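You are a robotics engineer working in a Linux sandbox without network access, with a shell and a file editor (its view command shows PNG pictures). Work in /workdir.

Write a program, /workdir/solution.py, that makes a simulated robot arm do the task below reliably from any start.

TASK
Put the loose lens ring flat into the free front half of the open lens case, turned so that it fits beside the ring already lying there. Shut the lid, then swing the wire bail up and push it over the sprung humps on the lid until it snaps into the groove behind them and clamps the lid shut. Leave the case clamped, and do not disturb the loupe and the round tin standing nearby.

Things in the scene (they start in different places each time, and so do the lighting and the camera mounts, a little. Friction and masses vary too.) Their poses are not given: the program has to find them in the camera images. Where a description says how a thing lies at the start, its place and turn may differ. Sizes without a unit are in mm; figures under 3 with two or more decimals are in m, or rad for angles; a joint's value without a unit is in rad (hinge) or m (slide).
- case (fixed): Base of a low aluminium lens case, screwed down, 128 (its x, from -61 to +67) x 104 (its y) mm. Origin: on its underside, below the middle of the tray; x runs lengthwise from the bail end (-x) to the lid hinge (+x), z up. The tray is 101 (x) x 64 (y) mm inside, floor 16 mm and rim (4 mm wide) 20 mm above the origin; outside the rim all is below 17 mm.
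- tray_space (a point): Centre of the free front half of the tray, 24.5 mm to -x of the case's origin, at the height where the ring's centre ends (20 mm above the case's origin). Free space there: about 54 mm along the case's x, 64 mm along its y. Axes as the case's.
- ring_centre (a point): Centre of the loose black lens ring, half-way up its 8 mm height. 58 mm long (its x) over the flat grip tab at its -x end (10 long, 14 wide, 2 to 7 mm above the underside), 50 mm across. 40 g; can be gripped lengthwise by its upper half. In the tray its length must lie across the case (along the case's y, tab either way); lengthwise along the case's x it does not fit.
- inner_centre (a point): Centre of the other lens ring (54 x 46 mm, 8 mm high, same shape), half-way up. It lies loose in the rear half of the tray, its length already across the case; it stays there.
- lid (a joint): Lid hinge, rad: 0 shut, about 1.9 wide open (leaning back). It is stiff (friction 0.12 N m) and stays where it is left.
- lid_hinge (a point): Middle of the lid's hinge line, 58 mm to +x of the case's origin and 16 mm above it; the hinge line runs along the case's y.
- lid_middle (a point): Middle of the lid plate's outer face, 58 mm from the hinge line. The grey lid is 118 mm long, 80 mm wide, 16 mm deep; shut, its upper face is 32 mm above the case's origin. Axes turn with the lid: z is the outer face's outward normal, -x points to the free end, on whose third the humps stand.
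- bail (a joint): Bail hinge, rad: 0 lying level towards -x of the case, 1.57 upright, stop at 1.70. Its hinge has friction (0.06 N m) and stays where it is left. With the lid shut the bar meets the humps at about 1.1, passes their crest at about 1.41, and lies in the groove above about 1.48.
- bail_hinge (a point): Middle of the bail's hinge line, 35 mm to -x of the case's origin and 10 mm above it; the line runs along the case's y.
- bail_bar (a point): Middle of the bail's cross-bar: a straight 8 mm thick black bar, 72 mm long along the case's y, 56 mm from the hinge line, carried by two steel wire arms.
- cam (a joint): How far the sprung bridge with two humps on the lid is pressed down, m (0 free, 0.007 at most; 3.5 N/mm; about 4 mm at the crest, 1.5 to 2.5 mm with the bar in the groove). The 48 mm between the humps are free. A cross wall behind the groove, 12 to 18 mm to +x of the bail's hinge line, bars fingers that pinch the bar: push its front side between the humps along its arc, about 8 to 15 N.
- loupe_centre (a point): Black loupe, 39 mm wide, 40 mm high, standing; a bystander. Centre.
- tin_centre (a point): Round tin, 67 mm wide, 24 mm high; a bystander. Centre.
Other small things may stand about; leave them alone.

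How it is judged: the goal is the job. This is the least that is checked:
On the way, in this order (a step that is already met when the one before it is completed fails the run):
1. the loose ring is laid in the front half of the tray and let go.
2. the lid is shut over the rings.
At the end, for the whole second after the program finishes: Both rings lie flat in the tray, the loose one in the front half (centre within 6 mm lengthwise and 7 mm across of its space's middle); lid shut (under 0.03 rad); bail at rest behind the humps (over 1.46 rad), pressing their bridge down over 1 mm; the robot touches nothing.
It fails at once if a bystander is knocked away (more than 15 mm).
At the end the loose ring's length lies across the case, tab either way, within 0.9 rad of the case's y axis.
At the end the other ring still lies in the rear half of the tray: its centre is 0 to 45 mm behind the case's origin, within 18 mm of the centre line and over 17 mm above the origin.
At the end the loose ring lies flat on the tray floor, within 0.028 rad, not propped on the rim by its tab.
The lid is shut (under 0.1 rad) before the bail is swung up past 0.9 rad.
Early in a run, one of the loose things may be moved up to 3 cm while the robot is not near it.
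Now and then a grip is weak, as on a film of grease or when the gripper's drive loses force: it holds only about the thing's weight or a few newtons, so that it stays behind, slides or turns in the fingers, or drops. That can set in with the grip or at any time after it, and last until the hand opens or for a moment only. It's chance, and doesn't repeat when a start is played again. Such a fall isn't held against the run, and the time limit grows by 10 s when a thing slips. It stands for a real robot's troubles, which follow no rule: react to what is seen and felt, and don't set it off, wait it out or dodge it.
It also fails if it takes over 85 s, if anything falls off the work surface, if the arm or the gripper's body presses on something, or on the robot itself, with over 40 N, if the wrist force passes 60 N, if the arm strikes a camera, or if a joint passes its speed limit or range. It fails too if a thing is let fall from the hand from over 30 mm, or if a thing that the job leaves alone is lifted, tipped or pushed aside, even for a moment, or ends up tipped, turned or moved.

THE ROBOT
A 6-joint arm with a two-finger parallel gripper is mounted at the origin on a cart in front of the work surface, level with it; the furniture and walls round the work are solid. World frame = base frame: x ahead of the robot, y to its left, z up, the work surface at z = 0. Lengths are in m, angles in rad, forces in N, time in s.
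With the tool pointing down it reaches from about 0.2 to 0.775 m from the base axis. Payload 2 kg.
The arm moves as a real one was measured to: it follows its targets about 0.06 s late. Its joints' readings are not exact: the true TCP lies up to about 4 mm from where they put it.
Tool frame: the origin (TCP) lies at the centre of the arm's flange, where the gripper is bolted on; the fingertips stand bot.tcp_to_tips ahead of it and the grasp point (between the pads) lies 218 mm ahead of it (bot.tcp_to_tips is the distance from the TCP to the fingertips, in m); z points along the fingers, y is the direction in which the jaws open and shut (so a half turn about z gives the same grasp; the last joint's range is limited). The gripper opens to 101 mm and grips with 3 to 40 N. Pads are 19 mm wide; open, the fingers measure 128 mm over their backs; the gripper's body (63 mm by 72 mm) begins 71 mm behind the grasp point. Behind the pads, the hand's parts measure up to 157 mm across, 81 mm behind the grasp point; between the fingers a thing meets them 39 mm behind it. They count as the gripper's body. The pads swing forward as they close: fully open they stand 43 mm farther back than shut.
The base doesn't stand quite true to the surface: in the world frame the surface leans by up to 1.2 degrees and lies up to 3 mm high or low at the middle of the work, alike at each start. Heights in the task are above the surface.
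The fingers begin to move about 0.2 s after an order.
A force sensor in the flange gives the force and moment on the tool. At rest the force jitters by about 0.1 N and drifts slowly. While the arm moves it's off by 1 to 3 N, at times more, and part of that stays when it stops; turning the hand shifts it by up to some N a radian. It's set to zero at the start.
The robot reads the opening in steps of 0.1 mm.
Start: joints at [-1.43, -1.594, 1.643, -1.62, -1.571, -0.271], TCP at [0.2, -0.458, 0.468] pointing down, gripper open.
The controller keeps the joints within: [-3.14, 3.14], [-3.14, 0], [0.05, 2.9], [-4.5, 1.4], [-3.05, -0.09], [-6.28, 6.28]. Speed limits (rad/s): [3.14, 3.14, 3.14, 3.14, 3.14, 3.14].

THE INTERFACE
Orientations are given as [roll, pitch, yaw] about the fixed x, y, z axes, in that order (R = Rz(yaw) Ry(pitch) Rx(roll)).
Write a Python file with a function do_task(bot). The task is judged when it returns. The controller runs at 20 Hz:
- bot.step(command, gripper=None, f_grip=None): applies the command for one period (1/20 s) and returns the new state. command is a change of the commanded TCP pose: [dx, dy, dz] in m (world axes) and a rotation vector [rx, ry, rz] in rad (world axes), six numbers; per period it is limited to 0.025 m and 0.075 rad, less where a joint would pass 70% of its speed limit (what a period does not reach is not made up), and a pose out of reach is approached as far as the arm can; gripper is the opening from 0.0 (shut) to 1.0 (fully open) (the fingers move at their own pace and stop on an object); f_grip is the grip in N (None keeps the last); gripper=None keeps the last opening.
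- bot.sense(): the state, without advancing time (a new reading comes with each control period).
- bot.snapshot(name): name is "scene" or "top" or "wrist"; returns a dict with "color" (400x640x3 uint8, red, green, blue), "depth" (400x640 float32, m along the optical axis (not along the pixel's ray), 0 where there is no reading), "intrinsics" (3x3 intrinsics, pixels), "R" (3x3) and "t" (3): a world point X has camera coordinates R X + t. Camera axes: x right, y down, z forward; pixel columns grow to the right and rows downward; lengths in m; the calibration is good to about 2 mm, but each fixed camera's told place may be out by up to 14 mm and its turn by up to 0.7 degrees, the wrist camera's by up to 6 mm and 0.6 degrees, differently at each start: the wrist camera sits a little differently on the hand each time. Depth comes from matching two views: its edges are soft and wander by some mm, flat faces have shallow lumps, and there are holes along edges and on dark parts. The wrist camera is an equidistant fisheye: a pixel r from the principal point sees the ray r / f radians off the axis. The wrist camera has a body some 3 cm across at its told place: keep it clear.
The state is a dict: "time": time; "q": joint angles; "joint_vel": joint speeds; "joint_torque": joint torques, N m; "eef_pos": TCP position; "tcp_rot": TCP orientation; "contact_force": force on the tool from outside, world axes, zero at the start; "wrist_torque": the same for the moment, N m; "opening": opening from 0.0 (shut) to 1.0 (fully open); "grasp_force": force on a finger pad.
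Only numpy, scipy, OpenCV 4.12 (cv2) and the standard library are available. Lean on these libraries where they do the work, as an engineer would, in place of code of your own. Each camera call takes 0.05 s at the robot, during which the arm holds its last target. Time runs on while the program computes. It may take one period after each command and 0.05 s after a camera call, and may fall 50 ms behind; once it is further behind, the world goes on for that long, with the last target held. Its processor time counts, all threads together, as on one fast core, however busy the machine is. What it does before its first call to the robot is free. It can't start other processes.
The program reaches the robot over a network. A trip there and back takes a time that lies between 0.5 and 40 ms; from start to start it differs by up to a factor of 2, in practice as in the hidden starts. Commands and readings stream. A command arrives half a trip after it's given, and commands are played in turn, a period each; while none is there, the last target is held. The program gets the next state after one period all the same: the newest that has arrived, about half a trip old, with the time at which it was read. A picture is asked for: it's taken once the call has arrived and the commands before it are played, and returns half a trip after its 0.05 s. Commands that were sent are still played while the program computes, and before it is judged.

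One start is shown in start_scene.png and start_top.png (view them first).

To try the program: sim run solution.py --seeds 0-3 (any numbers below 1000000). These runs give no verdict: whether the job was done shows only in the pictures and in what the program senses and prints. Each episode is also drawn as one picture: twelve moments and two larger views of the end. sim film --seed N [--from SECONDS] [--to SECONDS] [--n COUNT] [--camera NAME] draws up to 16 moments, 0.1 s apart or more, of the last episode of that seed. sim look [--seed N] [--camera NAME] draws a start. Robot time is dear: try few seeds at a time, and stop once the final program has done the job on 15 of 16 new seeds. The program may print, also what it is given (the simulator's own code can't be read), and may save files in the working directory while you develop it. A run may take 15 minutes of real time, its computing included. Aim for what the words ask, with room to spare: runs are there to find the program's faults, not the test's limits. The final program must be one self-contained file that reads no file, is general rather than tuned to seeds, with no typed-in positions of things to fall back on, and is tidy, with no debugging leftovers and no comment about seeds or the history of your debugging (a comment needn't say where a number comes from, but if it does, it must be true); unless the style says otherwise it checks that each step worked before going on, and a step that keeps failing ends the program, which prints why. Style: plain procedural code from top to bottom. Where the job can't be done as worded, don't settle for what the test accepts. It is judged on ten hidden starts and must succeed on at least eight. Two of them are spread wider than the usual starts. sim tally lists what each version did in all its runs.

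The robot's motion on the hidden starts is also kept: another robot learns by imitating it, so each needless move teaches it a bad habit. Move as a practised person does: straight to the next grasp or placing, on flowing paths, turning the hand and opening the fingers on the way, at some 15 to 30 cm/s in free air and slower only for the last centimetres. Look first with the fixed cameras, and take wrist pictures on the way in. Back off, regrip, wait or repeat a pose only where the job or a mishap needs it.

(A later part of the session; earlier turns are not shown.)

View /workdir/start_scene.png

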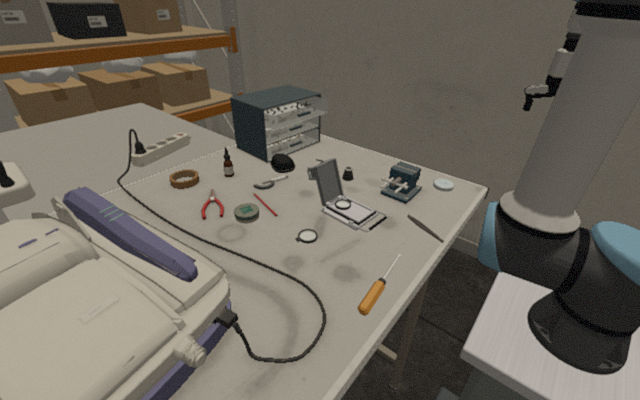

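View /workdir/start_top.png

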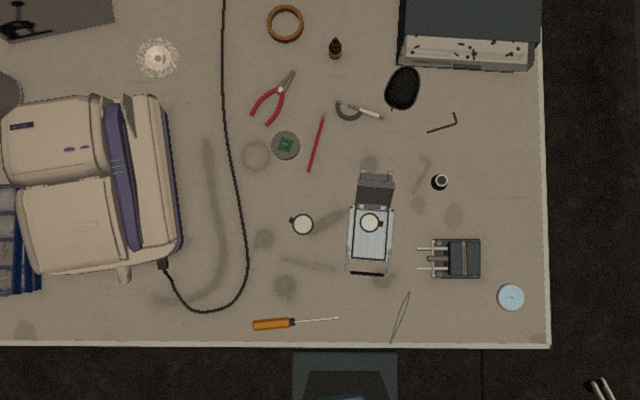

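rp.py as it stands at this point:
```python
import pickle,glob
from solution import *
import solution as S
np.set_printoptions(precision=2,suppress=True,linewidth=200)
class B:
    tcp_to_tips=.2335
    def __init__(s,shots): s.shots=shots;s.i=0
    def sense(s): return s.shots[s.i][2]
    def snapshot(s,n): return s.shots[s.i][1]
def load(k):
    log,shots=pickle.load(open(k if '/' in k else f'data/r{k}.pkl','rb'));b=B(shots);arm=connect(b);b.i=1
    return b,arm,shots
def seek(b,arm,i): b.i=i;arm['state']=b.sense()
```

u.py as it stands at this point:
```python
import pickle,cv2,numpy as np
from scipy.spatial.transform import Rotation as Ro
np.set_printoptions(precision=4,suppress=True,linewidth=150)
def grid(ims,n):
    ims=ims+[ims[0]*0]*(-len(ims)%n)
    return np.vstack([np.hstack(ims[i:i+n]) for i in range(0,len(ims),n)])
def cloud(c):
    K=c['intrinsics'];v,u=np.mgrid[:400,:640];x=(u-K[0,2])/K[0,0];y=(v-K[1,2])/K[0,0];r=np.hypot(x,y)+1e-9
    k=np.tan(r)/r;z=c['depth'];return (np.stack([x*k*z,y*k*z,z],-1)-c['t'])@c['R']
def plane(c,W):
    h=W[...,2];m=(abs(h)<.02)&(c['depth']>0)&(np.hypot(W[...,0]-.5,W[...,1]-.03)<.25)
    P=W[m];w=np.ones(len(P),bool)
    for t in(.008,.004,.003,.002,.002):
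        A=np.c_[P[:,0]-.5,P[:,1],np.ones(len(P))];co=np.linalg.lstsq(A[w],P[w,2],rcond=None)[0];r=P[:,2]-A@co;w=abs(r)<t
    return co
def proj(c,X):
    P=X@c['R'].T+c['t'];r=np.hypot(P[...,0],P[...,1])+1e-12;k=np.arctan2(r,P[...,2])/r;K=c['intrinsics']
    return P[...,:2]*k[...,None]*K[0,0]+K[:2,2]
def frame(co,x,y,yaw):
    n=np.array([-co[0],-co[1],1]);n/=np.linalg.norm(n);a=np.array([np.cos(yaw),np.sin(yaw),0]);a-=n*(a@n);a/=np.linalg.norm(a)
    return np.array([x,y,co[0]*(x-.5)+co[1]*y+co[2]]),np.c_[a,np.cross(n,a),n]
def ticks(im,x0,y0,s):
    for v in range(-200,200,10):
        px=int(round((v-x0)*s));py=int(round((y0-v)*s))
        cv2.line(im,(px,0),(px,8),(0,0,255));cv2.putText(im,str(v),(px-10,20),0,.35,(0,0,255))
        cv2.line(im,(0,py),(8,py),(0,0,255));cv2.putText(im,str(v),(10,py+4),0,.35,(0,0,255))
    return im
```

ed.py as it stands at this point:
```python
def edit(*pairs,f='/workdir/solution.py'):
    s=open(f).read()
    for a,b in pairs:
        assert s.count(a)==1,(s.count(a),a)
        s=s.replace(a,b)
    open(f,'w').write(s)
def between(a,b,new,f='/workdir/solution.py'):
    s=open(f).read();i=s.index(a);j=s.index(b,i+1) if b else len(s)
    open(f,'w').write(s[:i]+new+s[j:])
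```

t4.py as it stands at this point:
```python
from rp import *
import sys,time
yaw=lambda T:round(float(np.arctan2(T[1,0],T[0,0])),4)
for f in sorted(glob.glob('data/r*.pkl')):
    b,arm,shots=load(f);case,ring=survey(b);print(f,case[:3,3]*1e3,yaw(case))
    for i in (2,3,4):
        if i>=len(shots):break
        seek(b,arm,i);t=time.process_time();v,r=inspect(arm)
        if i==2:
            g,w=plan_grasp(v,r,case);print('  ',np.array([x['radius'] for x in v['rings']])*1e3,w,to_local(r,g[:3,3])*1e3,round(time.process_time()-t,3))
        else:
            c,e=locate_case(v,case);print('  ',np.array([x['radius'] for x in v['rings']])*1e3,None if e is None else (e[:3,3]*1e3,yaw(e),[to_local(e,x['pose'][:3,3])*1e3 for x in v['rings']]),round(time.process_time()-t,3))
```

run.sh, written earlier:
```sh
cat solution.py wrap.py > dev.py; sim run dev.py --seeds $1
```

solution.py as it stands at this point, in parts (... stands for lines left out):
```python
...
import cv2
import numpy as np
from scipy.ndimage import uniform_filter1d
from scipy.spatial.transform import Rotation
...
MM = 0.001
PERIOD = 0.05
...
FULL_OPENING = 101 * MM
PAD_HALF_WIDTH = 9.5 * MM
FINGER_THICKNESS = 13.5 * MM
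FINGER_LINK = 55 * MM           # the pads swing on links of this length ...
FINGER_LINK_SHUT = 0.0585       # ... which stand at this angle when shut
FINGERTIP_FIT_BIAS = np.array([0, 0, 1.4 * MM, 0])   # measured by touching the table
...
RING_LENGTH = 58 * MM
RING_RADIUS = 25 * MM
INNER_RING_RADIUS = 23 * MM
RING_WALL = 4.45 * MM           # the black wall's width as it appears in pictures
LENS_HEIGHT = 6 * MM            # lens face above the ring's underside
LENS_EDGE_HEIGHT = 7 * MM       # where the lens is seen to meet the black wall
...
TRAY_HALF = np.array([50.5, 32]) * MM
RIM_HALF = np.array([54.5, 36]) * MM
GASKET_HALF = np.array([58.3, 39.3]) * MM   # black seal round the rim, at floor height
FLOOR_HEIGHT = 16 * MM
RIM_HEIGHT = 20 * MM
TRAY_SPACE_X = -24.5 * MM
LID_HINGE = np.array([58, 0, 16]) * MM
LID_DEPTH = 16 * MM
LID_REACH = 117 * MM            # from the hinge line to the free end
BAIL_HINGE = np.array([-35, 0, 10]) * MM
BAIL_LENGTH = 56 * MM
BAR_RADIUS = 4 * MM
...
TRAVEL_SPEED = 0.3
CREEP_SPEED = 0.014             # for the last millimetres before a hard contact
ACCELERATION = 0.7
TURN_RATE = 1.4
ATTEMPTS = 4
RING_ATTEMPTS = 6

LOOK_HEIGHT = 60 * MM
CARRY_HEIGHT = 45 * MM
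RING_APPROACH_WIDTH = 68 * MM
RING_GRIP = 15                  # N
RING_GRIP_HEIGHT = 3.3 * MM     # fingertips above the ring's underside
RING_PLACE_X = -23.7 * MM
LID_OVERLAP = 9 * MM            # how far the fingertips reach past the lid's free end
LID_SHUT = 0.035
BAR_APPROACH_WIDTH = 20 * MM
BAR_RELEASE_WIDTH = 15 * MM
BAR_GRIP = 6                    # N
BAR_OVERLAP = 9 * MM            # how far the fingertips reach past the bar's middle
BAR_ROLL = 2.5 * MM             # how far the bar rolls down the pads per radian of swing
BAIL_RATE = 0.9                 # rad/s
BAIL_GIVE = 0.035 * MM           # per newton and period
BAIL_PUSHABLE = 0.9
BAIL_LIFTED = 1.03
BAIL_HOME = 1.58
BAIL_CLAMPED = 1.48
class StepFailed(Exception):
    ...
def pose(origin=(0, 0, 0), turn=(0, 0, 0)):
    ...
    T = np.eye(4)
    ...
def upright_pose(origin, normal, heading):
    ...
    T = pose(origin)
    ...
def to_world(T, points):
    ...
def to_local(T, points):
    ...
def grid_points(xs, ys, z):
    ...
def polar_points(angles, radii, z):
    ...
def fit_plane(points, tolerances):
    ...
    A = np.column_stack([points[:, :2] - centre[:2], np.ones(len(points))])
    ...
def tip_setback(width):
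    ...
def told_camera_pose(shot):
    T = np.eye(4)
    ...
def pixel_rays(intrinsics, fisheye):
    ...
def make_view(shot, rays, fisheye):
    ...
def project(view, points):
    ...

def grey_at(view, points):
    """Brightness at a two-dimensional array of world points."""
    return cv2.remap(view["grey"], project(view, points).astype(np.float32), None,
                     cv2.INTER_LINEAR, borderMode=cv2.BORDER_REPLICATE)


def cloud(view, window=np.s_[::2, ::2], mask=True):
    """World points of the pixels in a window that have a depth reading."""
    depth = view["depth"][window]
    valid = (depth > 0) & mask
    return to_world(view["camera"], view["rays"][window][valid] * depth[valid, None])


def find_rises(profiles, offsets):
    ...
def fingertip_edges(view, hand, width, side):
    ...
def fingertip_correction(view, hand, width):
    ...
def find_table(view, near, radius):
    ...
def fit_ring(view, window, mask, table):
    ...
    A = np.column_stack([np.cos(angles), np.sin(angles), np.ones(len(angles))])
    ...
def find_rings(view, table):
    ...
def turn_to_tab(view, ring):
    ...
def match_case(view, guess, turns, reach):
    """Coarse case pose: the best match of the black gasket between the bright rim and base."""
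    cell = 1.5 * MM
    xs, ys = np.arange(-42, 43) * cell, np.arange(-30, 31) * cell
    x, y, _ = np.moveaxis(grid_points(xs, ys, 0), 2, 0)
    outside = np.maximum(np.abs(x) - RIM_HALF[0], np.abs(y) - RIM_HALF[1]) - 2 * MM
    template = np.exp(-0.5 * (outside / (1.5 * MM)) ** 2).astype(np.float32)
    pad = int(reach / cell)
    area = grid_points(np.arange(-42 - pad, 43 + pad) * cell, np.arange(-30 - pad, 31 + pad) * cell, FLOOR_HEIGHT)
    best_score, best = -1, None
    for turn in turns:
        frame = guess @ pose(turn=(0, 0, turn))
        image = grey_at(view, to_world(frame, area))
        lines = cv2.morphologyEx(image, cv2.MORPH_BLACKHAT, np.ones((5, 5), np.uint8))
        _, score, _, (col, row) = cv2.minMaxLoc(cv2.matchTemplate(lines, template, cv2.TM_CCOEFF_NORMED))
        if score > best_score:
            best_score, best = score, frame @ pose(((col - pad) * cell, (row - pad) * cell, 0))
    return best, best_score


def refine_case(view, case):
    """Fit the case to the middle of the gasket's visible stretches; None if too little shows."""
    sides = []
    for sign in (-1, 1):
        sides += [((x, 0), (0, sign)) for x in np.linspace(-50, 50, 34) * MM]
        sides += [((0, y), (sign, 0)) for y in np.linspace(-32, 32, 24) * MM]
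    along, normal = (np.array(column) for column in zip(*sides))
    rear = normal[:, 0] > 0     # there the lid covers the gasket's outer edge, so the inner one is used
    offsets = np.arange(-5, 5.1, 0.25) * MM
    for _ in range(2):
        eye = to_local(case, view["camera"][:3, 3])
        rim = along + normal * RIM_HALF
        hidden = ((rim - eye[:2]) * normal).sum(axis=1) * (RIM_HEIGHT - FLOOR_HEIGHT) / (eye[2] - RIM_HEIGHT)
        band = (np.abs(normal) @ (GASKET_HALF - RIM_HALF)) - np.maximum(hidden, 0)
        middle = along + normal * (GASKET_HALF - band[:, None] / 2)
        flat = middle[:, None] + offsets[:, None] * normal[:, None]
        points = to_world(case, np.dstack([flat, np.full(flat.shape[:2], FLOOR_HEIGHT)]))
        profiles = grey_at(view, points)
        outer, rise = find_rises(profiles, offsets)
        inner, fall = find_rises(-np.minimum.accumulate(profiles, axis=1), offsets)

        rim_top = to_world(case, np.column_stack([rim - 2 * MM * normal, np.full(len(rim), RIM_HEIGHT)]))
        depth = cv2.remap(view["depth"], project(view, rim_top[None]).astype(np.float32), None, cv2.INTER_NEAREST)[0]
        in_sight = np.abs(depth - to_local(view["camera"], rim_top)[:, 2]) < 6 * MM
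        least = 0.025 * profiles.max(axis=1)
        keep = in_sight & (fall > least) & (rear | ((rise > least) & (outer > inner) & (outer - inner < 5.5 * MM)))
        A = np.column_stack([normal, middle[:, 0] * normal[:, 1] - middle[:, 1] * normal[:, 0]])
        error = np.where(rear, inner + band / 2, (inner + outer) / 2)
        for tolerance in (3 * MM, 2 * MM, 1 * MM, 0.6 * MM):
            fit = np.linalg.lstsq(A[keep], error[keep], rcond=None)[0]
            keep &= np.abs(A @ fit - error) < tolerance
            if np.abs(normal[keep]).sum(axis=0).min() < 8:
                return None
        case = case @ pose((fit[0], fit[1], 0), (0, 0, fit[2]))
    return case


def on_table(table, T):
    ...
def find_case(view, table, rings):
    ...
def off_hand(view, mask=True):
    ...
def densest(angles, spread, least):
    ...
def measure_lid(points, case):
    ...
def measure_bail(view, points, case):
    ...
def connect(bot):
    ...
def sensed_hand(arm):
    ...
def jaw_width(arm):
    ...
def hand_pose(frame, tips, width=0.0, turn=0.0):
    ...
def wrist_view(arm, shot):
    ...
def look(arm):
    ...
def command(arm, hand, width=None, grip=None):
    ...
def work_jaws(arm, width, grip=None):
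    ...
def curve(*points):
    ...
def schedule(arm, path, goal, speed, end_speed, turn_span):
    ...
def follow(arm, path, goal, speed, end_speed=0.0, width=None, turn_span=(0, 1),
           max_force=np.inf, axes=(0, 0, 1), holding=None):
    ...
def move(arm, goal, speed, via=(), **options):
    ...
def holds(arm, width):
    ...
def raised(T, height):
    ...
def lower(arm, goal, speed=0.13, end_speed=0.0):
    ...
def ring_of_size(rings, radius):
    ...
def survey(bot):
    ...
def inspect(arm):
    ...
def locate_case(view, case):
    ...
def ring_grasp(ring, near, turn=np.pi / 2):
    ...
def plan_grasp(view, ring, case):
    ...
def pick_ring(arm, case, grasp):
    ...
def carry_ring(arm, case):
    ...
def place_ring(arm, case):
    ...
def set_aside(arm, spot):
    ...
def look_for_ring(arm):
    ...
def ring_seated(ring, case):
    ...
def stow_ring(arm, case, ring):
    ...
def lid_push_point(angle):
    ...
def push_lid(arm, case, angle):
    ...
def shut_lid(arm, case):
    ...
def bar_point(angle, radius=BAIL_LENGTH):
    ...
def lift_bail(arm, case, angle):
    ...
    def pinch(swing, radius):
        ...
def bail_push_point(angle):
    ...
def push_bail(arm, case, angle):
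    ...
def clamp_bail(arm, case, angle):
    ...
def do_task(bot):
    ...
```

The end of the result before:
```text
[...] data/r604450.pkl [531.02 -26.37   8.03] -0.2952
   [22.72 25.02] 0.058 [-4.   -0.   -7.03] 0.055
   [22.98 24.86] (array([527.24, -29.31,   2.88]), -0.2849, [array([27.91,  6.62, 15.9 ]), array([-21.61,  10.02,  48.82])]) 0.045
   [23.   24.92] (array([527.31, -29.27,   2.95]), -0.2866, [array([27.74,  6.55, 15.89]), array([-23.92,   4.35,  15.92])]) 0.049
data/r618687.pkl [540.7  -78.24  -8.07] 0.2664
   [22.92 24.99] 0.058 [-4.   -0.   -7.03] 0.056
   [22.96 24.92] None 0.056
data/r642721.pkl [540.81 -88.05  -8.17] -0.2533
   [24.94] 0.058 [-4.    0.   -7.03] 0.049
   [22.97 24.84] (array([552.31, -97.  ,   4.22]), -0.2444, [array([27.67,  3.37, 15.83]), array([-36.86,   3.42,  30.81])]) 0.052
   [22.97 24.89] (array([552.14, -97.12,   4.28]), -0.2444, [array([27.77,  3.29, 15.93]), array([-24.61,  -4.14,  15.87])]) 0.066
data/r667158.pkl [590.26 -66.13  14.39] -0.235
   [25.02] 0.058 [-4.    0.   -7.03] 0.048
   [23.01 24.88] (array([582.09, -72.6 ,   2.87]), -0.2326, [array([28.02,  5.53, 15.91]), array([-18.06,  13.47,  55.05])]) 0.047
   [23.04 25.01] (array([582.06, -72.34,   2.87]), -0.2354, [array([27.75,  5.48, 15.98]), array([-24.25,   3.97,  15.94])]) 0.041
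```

```bash
cd /workdir; cat > t5.py <<'E'
from rp import *
from u import grid
ims=[]
for k,i in (('618687',3),('177752',4),('604450',4),('578969',3)):
    b,arm,shots=load(k);case,ring=survey(b);seek(b,arm,2);inspect(arm);seek(b,arm,i);v,r=inspect(arm);c,e=locate_case(v,case)
    if e is None: e=c
    print(to_local(e,v['camera'][:3,3])*1e3)
    im=grey_at(v,to_world(e,grid_points(np.arange(-70,70,1/6)*MM,np.arange(45,-45,-1/6)*MM,.020)))
    im=cv2.cvtColor(np.clip(im*1.3,0,255).astype('u1'),cv2.COLOR_GRAY2BGR)
    P=lambda x,y:(int(round((x+70)*6)),int(round((45-y)*6)))
    for hx,hy in((54.5,36),(50.5,32)):
        for t in np.arange(-1,1.01,.1):
            for p in ((hx,hy*t),(-hx,hy*t),(hx*t,hy),(hx*t,-hy)): cv2.circle(im,P(*p),1,(0,0,255),-1)
    ims.append(im)
cv2.imwrite('b.png',grid(ims,2))
E
python3 t5.py
```

View /workdir/b.png

```text
[ 81.2554   0.774  197.7432]
[ 71.8741 -12.5937 218.9465]
[ 76.3149 -12.7891 220.9193]
[ 66.7188 -10.9944 208.9939]
```

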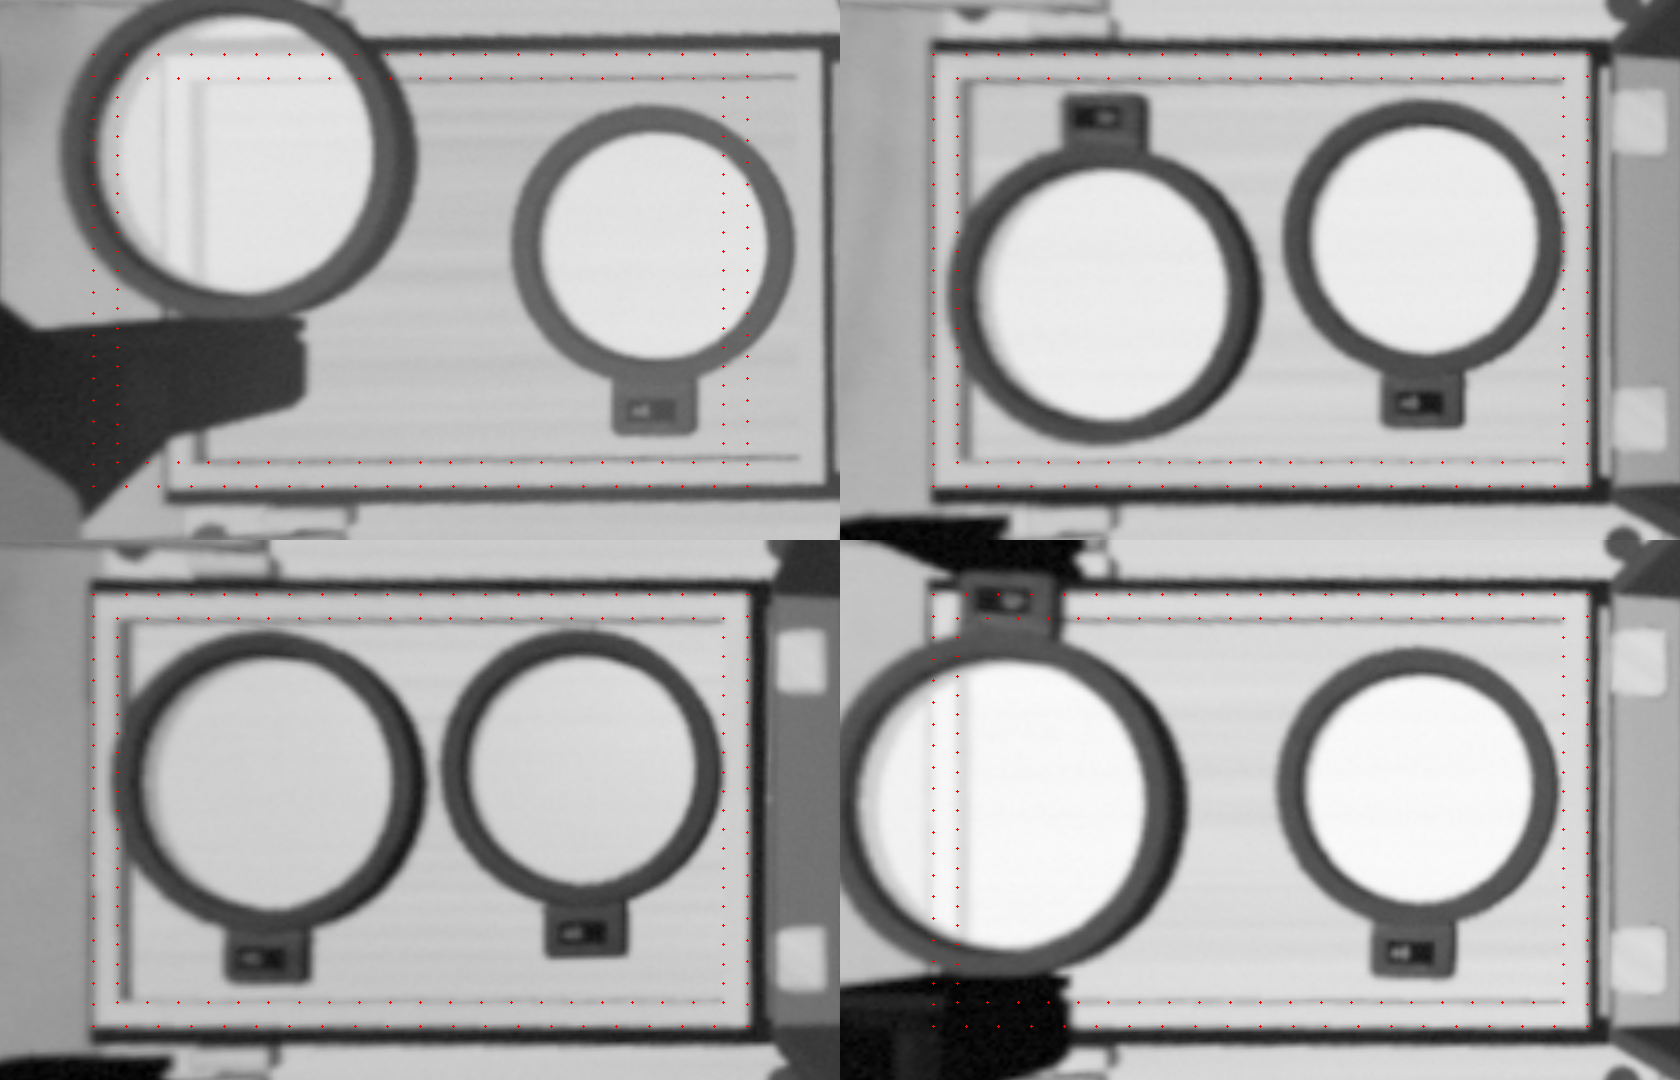

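```bash
cd /workdir; python3 - <<'E'
from ed import *
edit(('''def cloud(view,''','''def depth_excess(view, points):
    """How far behind each of a two-dimensional array of world points the seen surface lies; 0 if unknown."""
    depth = cv2.remap(view["depth"], project(view, points).astype(np.float32), None, cv2.INTER_NEAREST)
    return np.where(depth > 0, depth - to_local(view["camera"], points)[..., 2], 0)


def cloud(view,'''),
('''        image = grey_at(view, to_world(frame, area))
        lines = cv2.morphologyEx(image, cv2.MORPH_BLACKHAT, np.ones((5, 5), np.uint8))
''','''        points = to_world(frame, area)
        lines = cv2.morphologyEx(grey_at(view, points), cv2.MORPH_BLACKHAT, np.ones((5, 5), np.uint8))
        if view["fisheye"]:
            lines[np.abs(depth_excess(view, points)) > 5 * MM] = 0
'''),
('''        depth = cv2.remap(view["depth"], project(view, rim_top[None]).astype(np.float32), None, cv2.INTER_NEAREST)[0]
        in_sight = np.abs(depth - to_local(view["camera"], rim_top)[:, 2]) < 6 * MM
''','''        in_sight = np.abs(depth_excess(view, rim_top[None])[0]) < 4 * MM
'''),("RING_PLACE_X = -23.7 * MM","RING_PLACE_X = -23 * MM         # midway between the tray's front wall and the other ring"))
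E
OMP_NUM_THREADS=1 OPENBLAS_NUM_THREADS=1 python3 t4.py | grep -v 0.058; sh run.sh 1,7-13 || true
```

```text
data/r177752.pkl [540.4   44.3    1.44] -0.0753
   [23.01 24.86] (array([544.47,  47.63,   1.61]), -0.0683, [array([27.99,  4.86, 15.87]), array([-28.19,  -6.98,  43.41])]) 0.071
   [23.02 24.96] (array([544.47,  47.64,   1.64]), -0.0685, [array([28.06,  4.88, 15.88]), array([-24.74,  -4.18,  15.83])]) 0.07
data/r460914.pkl [ 567.25 -113.81    6.29] 0.0568
   [22.93 24.84] (array([ 567.66, -104.09,    3.88]), 0.0538, [array([27.18,  3.64, 15.85]), array([-25.03, -12.29,  45.31])]) 0.071
   [22.98 24.92] (array([ 567.7 , -103.99,    3.84]), 0.054, [array([27.19,  3.67, 15.85]), array([-24.34,  -4.2 ,  15.88])]) 0.07
data/r578969.pkl [591.01 -64.31  -1.74] -0.1376
   [23.06 24.99] (array([593.39, -66.26,   1.95]), -0.1194, [array([27.09,  3.42, 15.94]), array([-27.41,  -0.78,  39.94])]) 0.071
   [23.09 25.04] (array([593.28, -66.26,   1.86]), -0.12, [array([27.14,  3.37, 15.96]), array([-24.37,  -4.22,  15.96])]) 0.072
data/r604450.pkl [531.02 -26.37   8.03] -0.2952
   [22.98 24.86] (array([527.24, -29.31,   2.88]), -0.2849, [array([27.91,  6.62, 15.9 ]), array([-21.61,  10.02,  48.82])]) 0.075
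   [23.   24.92] (array([527.31, -29.27,   2.95]), -0.2866, [array([27.74,  6.55, 15.89]), array([-23.92,   4.35,  15.92])]) 0.076
data/r618687.pkl [540.7  -78.24  -8.07] 0.2664
   [22.96 24.92] (array([552.51, -96.66,   3.41]), 0.2785, [array([27.42,  3.78, 15.91]), array([-30.49,  17.74,  32.54])]) 0.074
data/r642721.pkl [540.81 -88.05  -8.17] -0.2533
   [22.97 24.84] (array([552.31, -97.  ,   4.22]), -0.2444, [array([27.68,  3.37, 15.83]), array([-36.86,   3.42,  30.81])]) 0.076
   [22.97 24.89] (array([552.14, -97.12,   4.28]), -0.2444, [array([27.77,  3.29, 15.93]), array([-24.61,  -4.14,  15.87])]) 0.073
data/r667158.pkl [590.26 -66.13  14.39] -0.235
   [23.01 24.88] (array([582.09, -72.6 ,   2.87]), -0.2326, [array([28.02,  5.53, 15.91]), array([-18.06,  13.47,  55.05])]) 0.073
   [23.04 25.01] (array([582.06, -72.34,   2.87]), -0.2353, [array([27.76,  5.48, 15.98]), array([-24.25,   3.97,  15.94])]) 0.074
seed 1: ran (18.42 s)
  peaks (forces smoothed over 0.04 s; joint_speed as a share of its limit): {'wrist_N': 20.58, 'joint_speed': 0.55}
  printed:
    DBG held [ 0.241  4.431 -6.743] 0.00640119136910987 0.057560982142857146 [-34.778  22.12   36.341]
    DBG seated [-22.781  -0.375  15.927] [0.003 0.005] [-0.012 -1.   ]
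    DBG corr [[ 3.133  3.831 -0.337 -4.895]
     [ 2.874  3.747  0.103 -5.594]] [ 0.552 -0.097  0.003]
    DBG lid 1.8974334834615003
    DBG lid after 0.0013498444814680766 0.1320985361139054
    DBG lift -2 -2 -2 -3 -3 -3 -2 -2 -1 -1 0 1 3 5 6 8 7 8 7 6 5 4 2 57.28 7.3
    DBG bail 1.5725249696780605 0.3704614446563992
    done: the ring is in the case, the lid is shut and the bail is in the groove
    log 618687
seed 7: ran (18.02 s)
  peaks (forces smoothed over 0.04 s; joint_speed as a share of its limit): {'wrist_N': 13.2, 'joint_speed': 0.44}
  printed:
    DBG held [ 0.378  4.359 -6.558] 0.003296752597182266 0.057560982142857146 [-28.355   1.159  37.232]
    DBG seated [-23.441  -0.282  15.841] [0.003 0.004] [-0.001 -1.   ]
    DBG corr [[ 1.011  1.331 -0.332 -5.752]
     [ 0.799  1.138  0.417 -6.52 ]] [0.579 0.006 0.002]
    DBG lid 1.7863996608557011
    DBG lid after 0.0013689960398564072 0.0989067174184237
    DBG lift -4 -4 -4 -3 -3 -3 -2 -1 -1 0 1 2 3 5 6 8 9 9 8 7 5 3 3 3 57.35 7.3
    DBG bail 1.5622588904340735 0.3680490204431068
    done: the ring is in the case, the lid is shut and the bail is in the groove
    log 253090
seed 8: ran (18.37 s)
  peaks (forces smoothed over 0.04 s; joint_speed as a share of its limit): {'wrist_N': 14.38, 'joint_speed': 0.53}
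  printed:
    DBG held [ 0.271 -4.184 -6.317] 0.003950478251843957 0.05744375 [-31.841  -4.71   37.001]
    DBG seated [-23.203  -0.072  15.86 ] [ 0.001 -0.005] [0.007 1.   ]
    DBG corr [[ 2.1    1.492 -0.337  3.672]
     [ 1.762  1.311  0.268  5.372]] [0.519 0.003 0.003]
    DBG lid 1.9326551448614673
    DBG lid after 0.002296065577015574 0.10053537071952191
    DBG lift -2 -2 -3 -3 -3 -2 -2 -2 -1 0 1 1 2 4 6 7 8 8 7 6 4 4 3 2 57.34 7.3
    DBG bail 1.5701101611613937 0.37017787997572027
    done: the ring is in the case, the lid is shut and the bail is in the groove
    log 457091
seed 9: ran (18.06 s)
  peaks (forces smoothed over 0.04 s; joint_speed as a share of its limit): {'wrist_N': 19.28, 'joint_speed': 0.45}
  printed:
    DBG held [-0.762 -4.173 -6.42 ] 0.007788760250934007 0.05744375 [-17.569   6.575  36.511]
    DBG seated [-22.982  -0.068  15.929] [-0.001 -0.001] [0. 1.]
    DBG corr [[ 0.768 -2.804 -0.422 -0.644]
     [ 0.065 -2.962 -0.095 -0.439]] [ 0.613 -0.029  0.003]
    DBG lid 1.8094112271203275
    DBG lid after 0.0035287719402853496 0.26770950073184574
    DBG lift 4 4 2 1 1 1 1 2 2 3 4 5 6 7 7 7 5 4 3 2 57.53 7.3
    DBG bail 1.572651068597596 0.37425267587721545
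    done: the ring is in the case, the lid is shut and the bail is in the groove
    log 605629
seed 10: ran (20.03 s)
  peaks (forces smoothed over 0.04 s; joint_speed as a share of its limit): {'wrist_N': 19.95, 'joint_speed': 0.44}
  printed:
    the ring is not in its place: picking it up again
    DBG held [-0.063  4.388 -6.386] 0.006125638032730419 0.05744375 [-32.726   7.631  36.564]
    DBG seated [-22.947   0.078  15.808] [0.004 0.001] [-0.006 -1.   ]
    DBG corr [[ 4.575  3.634 -3.811 -7.547]
     [ 4.254  3.465 -2.972 -2.007]] [ 0.632 -0.049  0.002]
    DBG lid 1.7951774605021706
    DBG lid after 0.0005037031550360199 0.27901434620612686
    DBG lift -1 -1 -3 -2 -2 -2 -2 -1 0 1 3 5 7 8 9 7 5 4 3 3 57.25 7.3
    DBG bail 1.5691309087161431 0.37055241599250455
    done: the ring is in the case, the lid is shut and the bail is in the groove
    log 462460
seed 11: ran (18.92 s, 0.06 s of it while the program computed)
  peaks (forces smoothed over 0.04 s; joint_speed as a share of its limit): {'wrist_N': 15.3, 'joint_speed': 0.44}
  printed:
    DBG held [-0.748  4.366 -6.72 ] 0.005449775550553855 0.057560982142857146 [-47.532  -2.897  36.65 ]
    DBG seated [-23.479  -0.557  16.016] [-0.006  0.002] [-0.008 -1.   ]
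    DBG corr [[ 5.973 -2.227 -3.114  1.049]
     [ 5.592 -2.612 -2.265  3.54 ]] [ 0.548 -0.025  0.002]
    DBG lid 1.9580350900871242
    DBG lid after 0.004985303070697666 0.1144909583833675
    DBG lift -3 -3 -3 -4 -3 -3 -2 -1 -1 0 0 2 3 5 7 8 8 9 9 7 5 4 3 2 57.39 7.3
    DBG bail 1.5692294068106638 0.37294493002337914
    done: the ring is in the case, the lid is shut and the bail is in the groove
    log 409883
seed 12: ran (17.73 s)
  peaks (forces smoothed over 0.04 s; joint_speed as a share of its limit): {'wrist_N': 19.66, 'joint_speed': 0.44}
  printed:
    DBG held [-0.137 -4.163 -6.546] 0.0024946757309966304 0.05744375 [-32.927  13.952  36.193]
    DBG seated [-22.943   0.339  15.892] [-0.008 -0.   ] [0.004 1.   ]
    DBG corr [[-1.749  0.257  1.69  -1.984]
     [-2.049  0.109  2.549  1.289]] [ 0.525 -0.048  0.004]
    DBG lid 1.8804545019577803
    DBG lid after -0.0007814743051205997 0.30164208215012445
    DBG lift 0 0 -1 -1 -1 -2 -2 0 1 1 3 5 6 7 8 7 6 4 2 2 57.21 7.3
    DBG bail 1.5705727221916534 0.3700442818918049
    done: the ring is in the case, the lid is shut and the bail is in the groove
    log 338221
seed 13: ran (17.79 s)
  peaks (forces smoothed over 0.04 s; joint_speed as a share of its limit): {'wrist_N': 17.18, 'joint_speed': 0.48}
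  printed:
    DBG held [-0.805 -4.243 -6.448] 0.0005178355134772895 0.05744375 [-15.348  14.272  38.142]
    DBG seated [-22.856  -0.03   15.988] [0.009 0.002] [-0.012  1.   ]
    DBG corr [[ 0.84  -3.527  0.59   3.896]
     [ 0.138 -3.73   1.08   1.849]] [ 0.624 -0.018  0.002]
    DBG lid 1.8023473061650002
    DBG lid after 0.005208169110167998 0.26554673364382864
    DBG lift 3 3 1 1 1 1 1 3 4 4 5 6 7 7 7 6 5 4 3 3 57.57 7.3
    DBG bail 1.5733391330414892 0.374694571869523
    done: the ring is in the case, the lid is shut and the bail is in the groove
    log 737064
seed 1 drawn, picture: /workdir/pics/film_27_1.png
seed 7 drawn, picture: /workdir/pics/film_27_7.png
seed 8 drawn, picture: /workdir/pics/film_27_8.png
seed 9 drawn, picture: /workdir/pics/film_27_9.png
seed 10 drawn, picture: /workdir/pics/film_27_10.png
seed 11 drawn, picture: /workdir/pics/film_27_11.png
seed 12 drawn, picture: /workdir/pics/film_27_12.png
seed 13 drawn, picture: /workdir/pics/film_27_13.png
8 run
```

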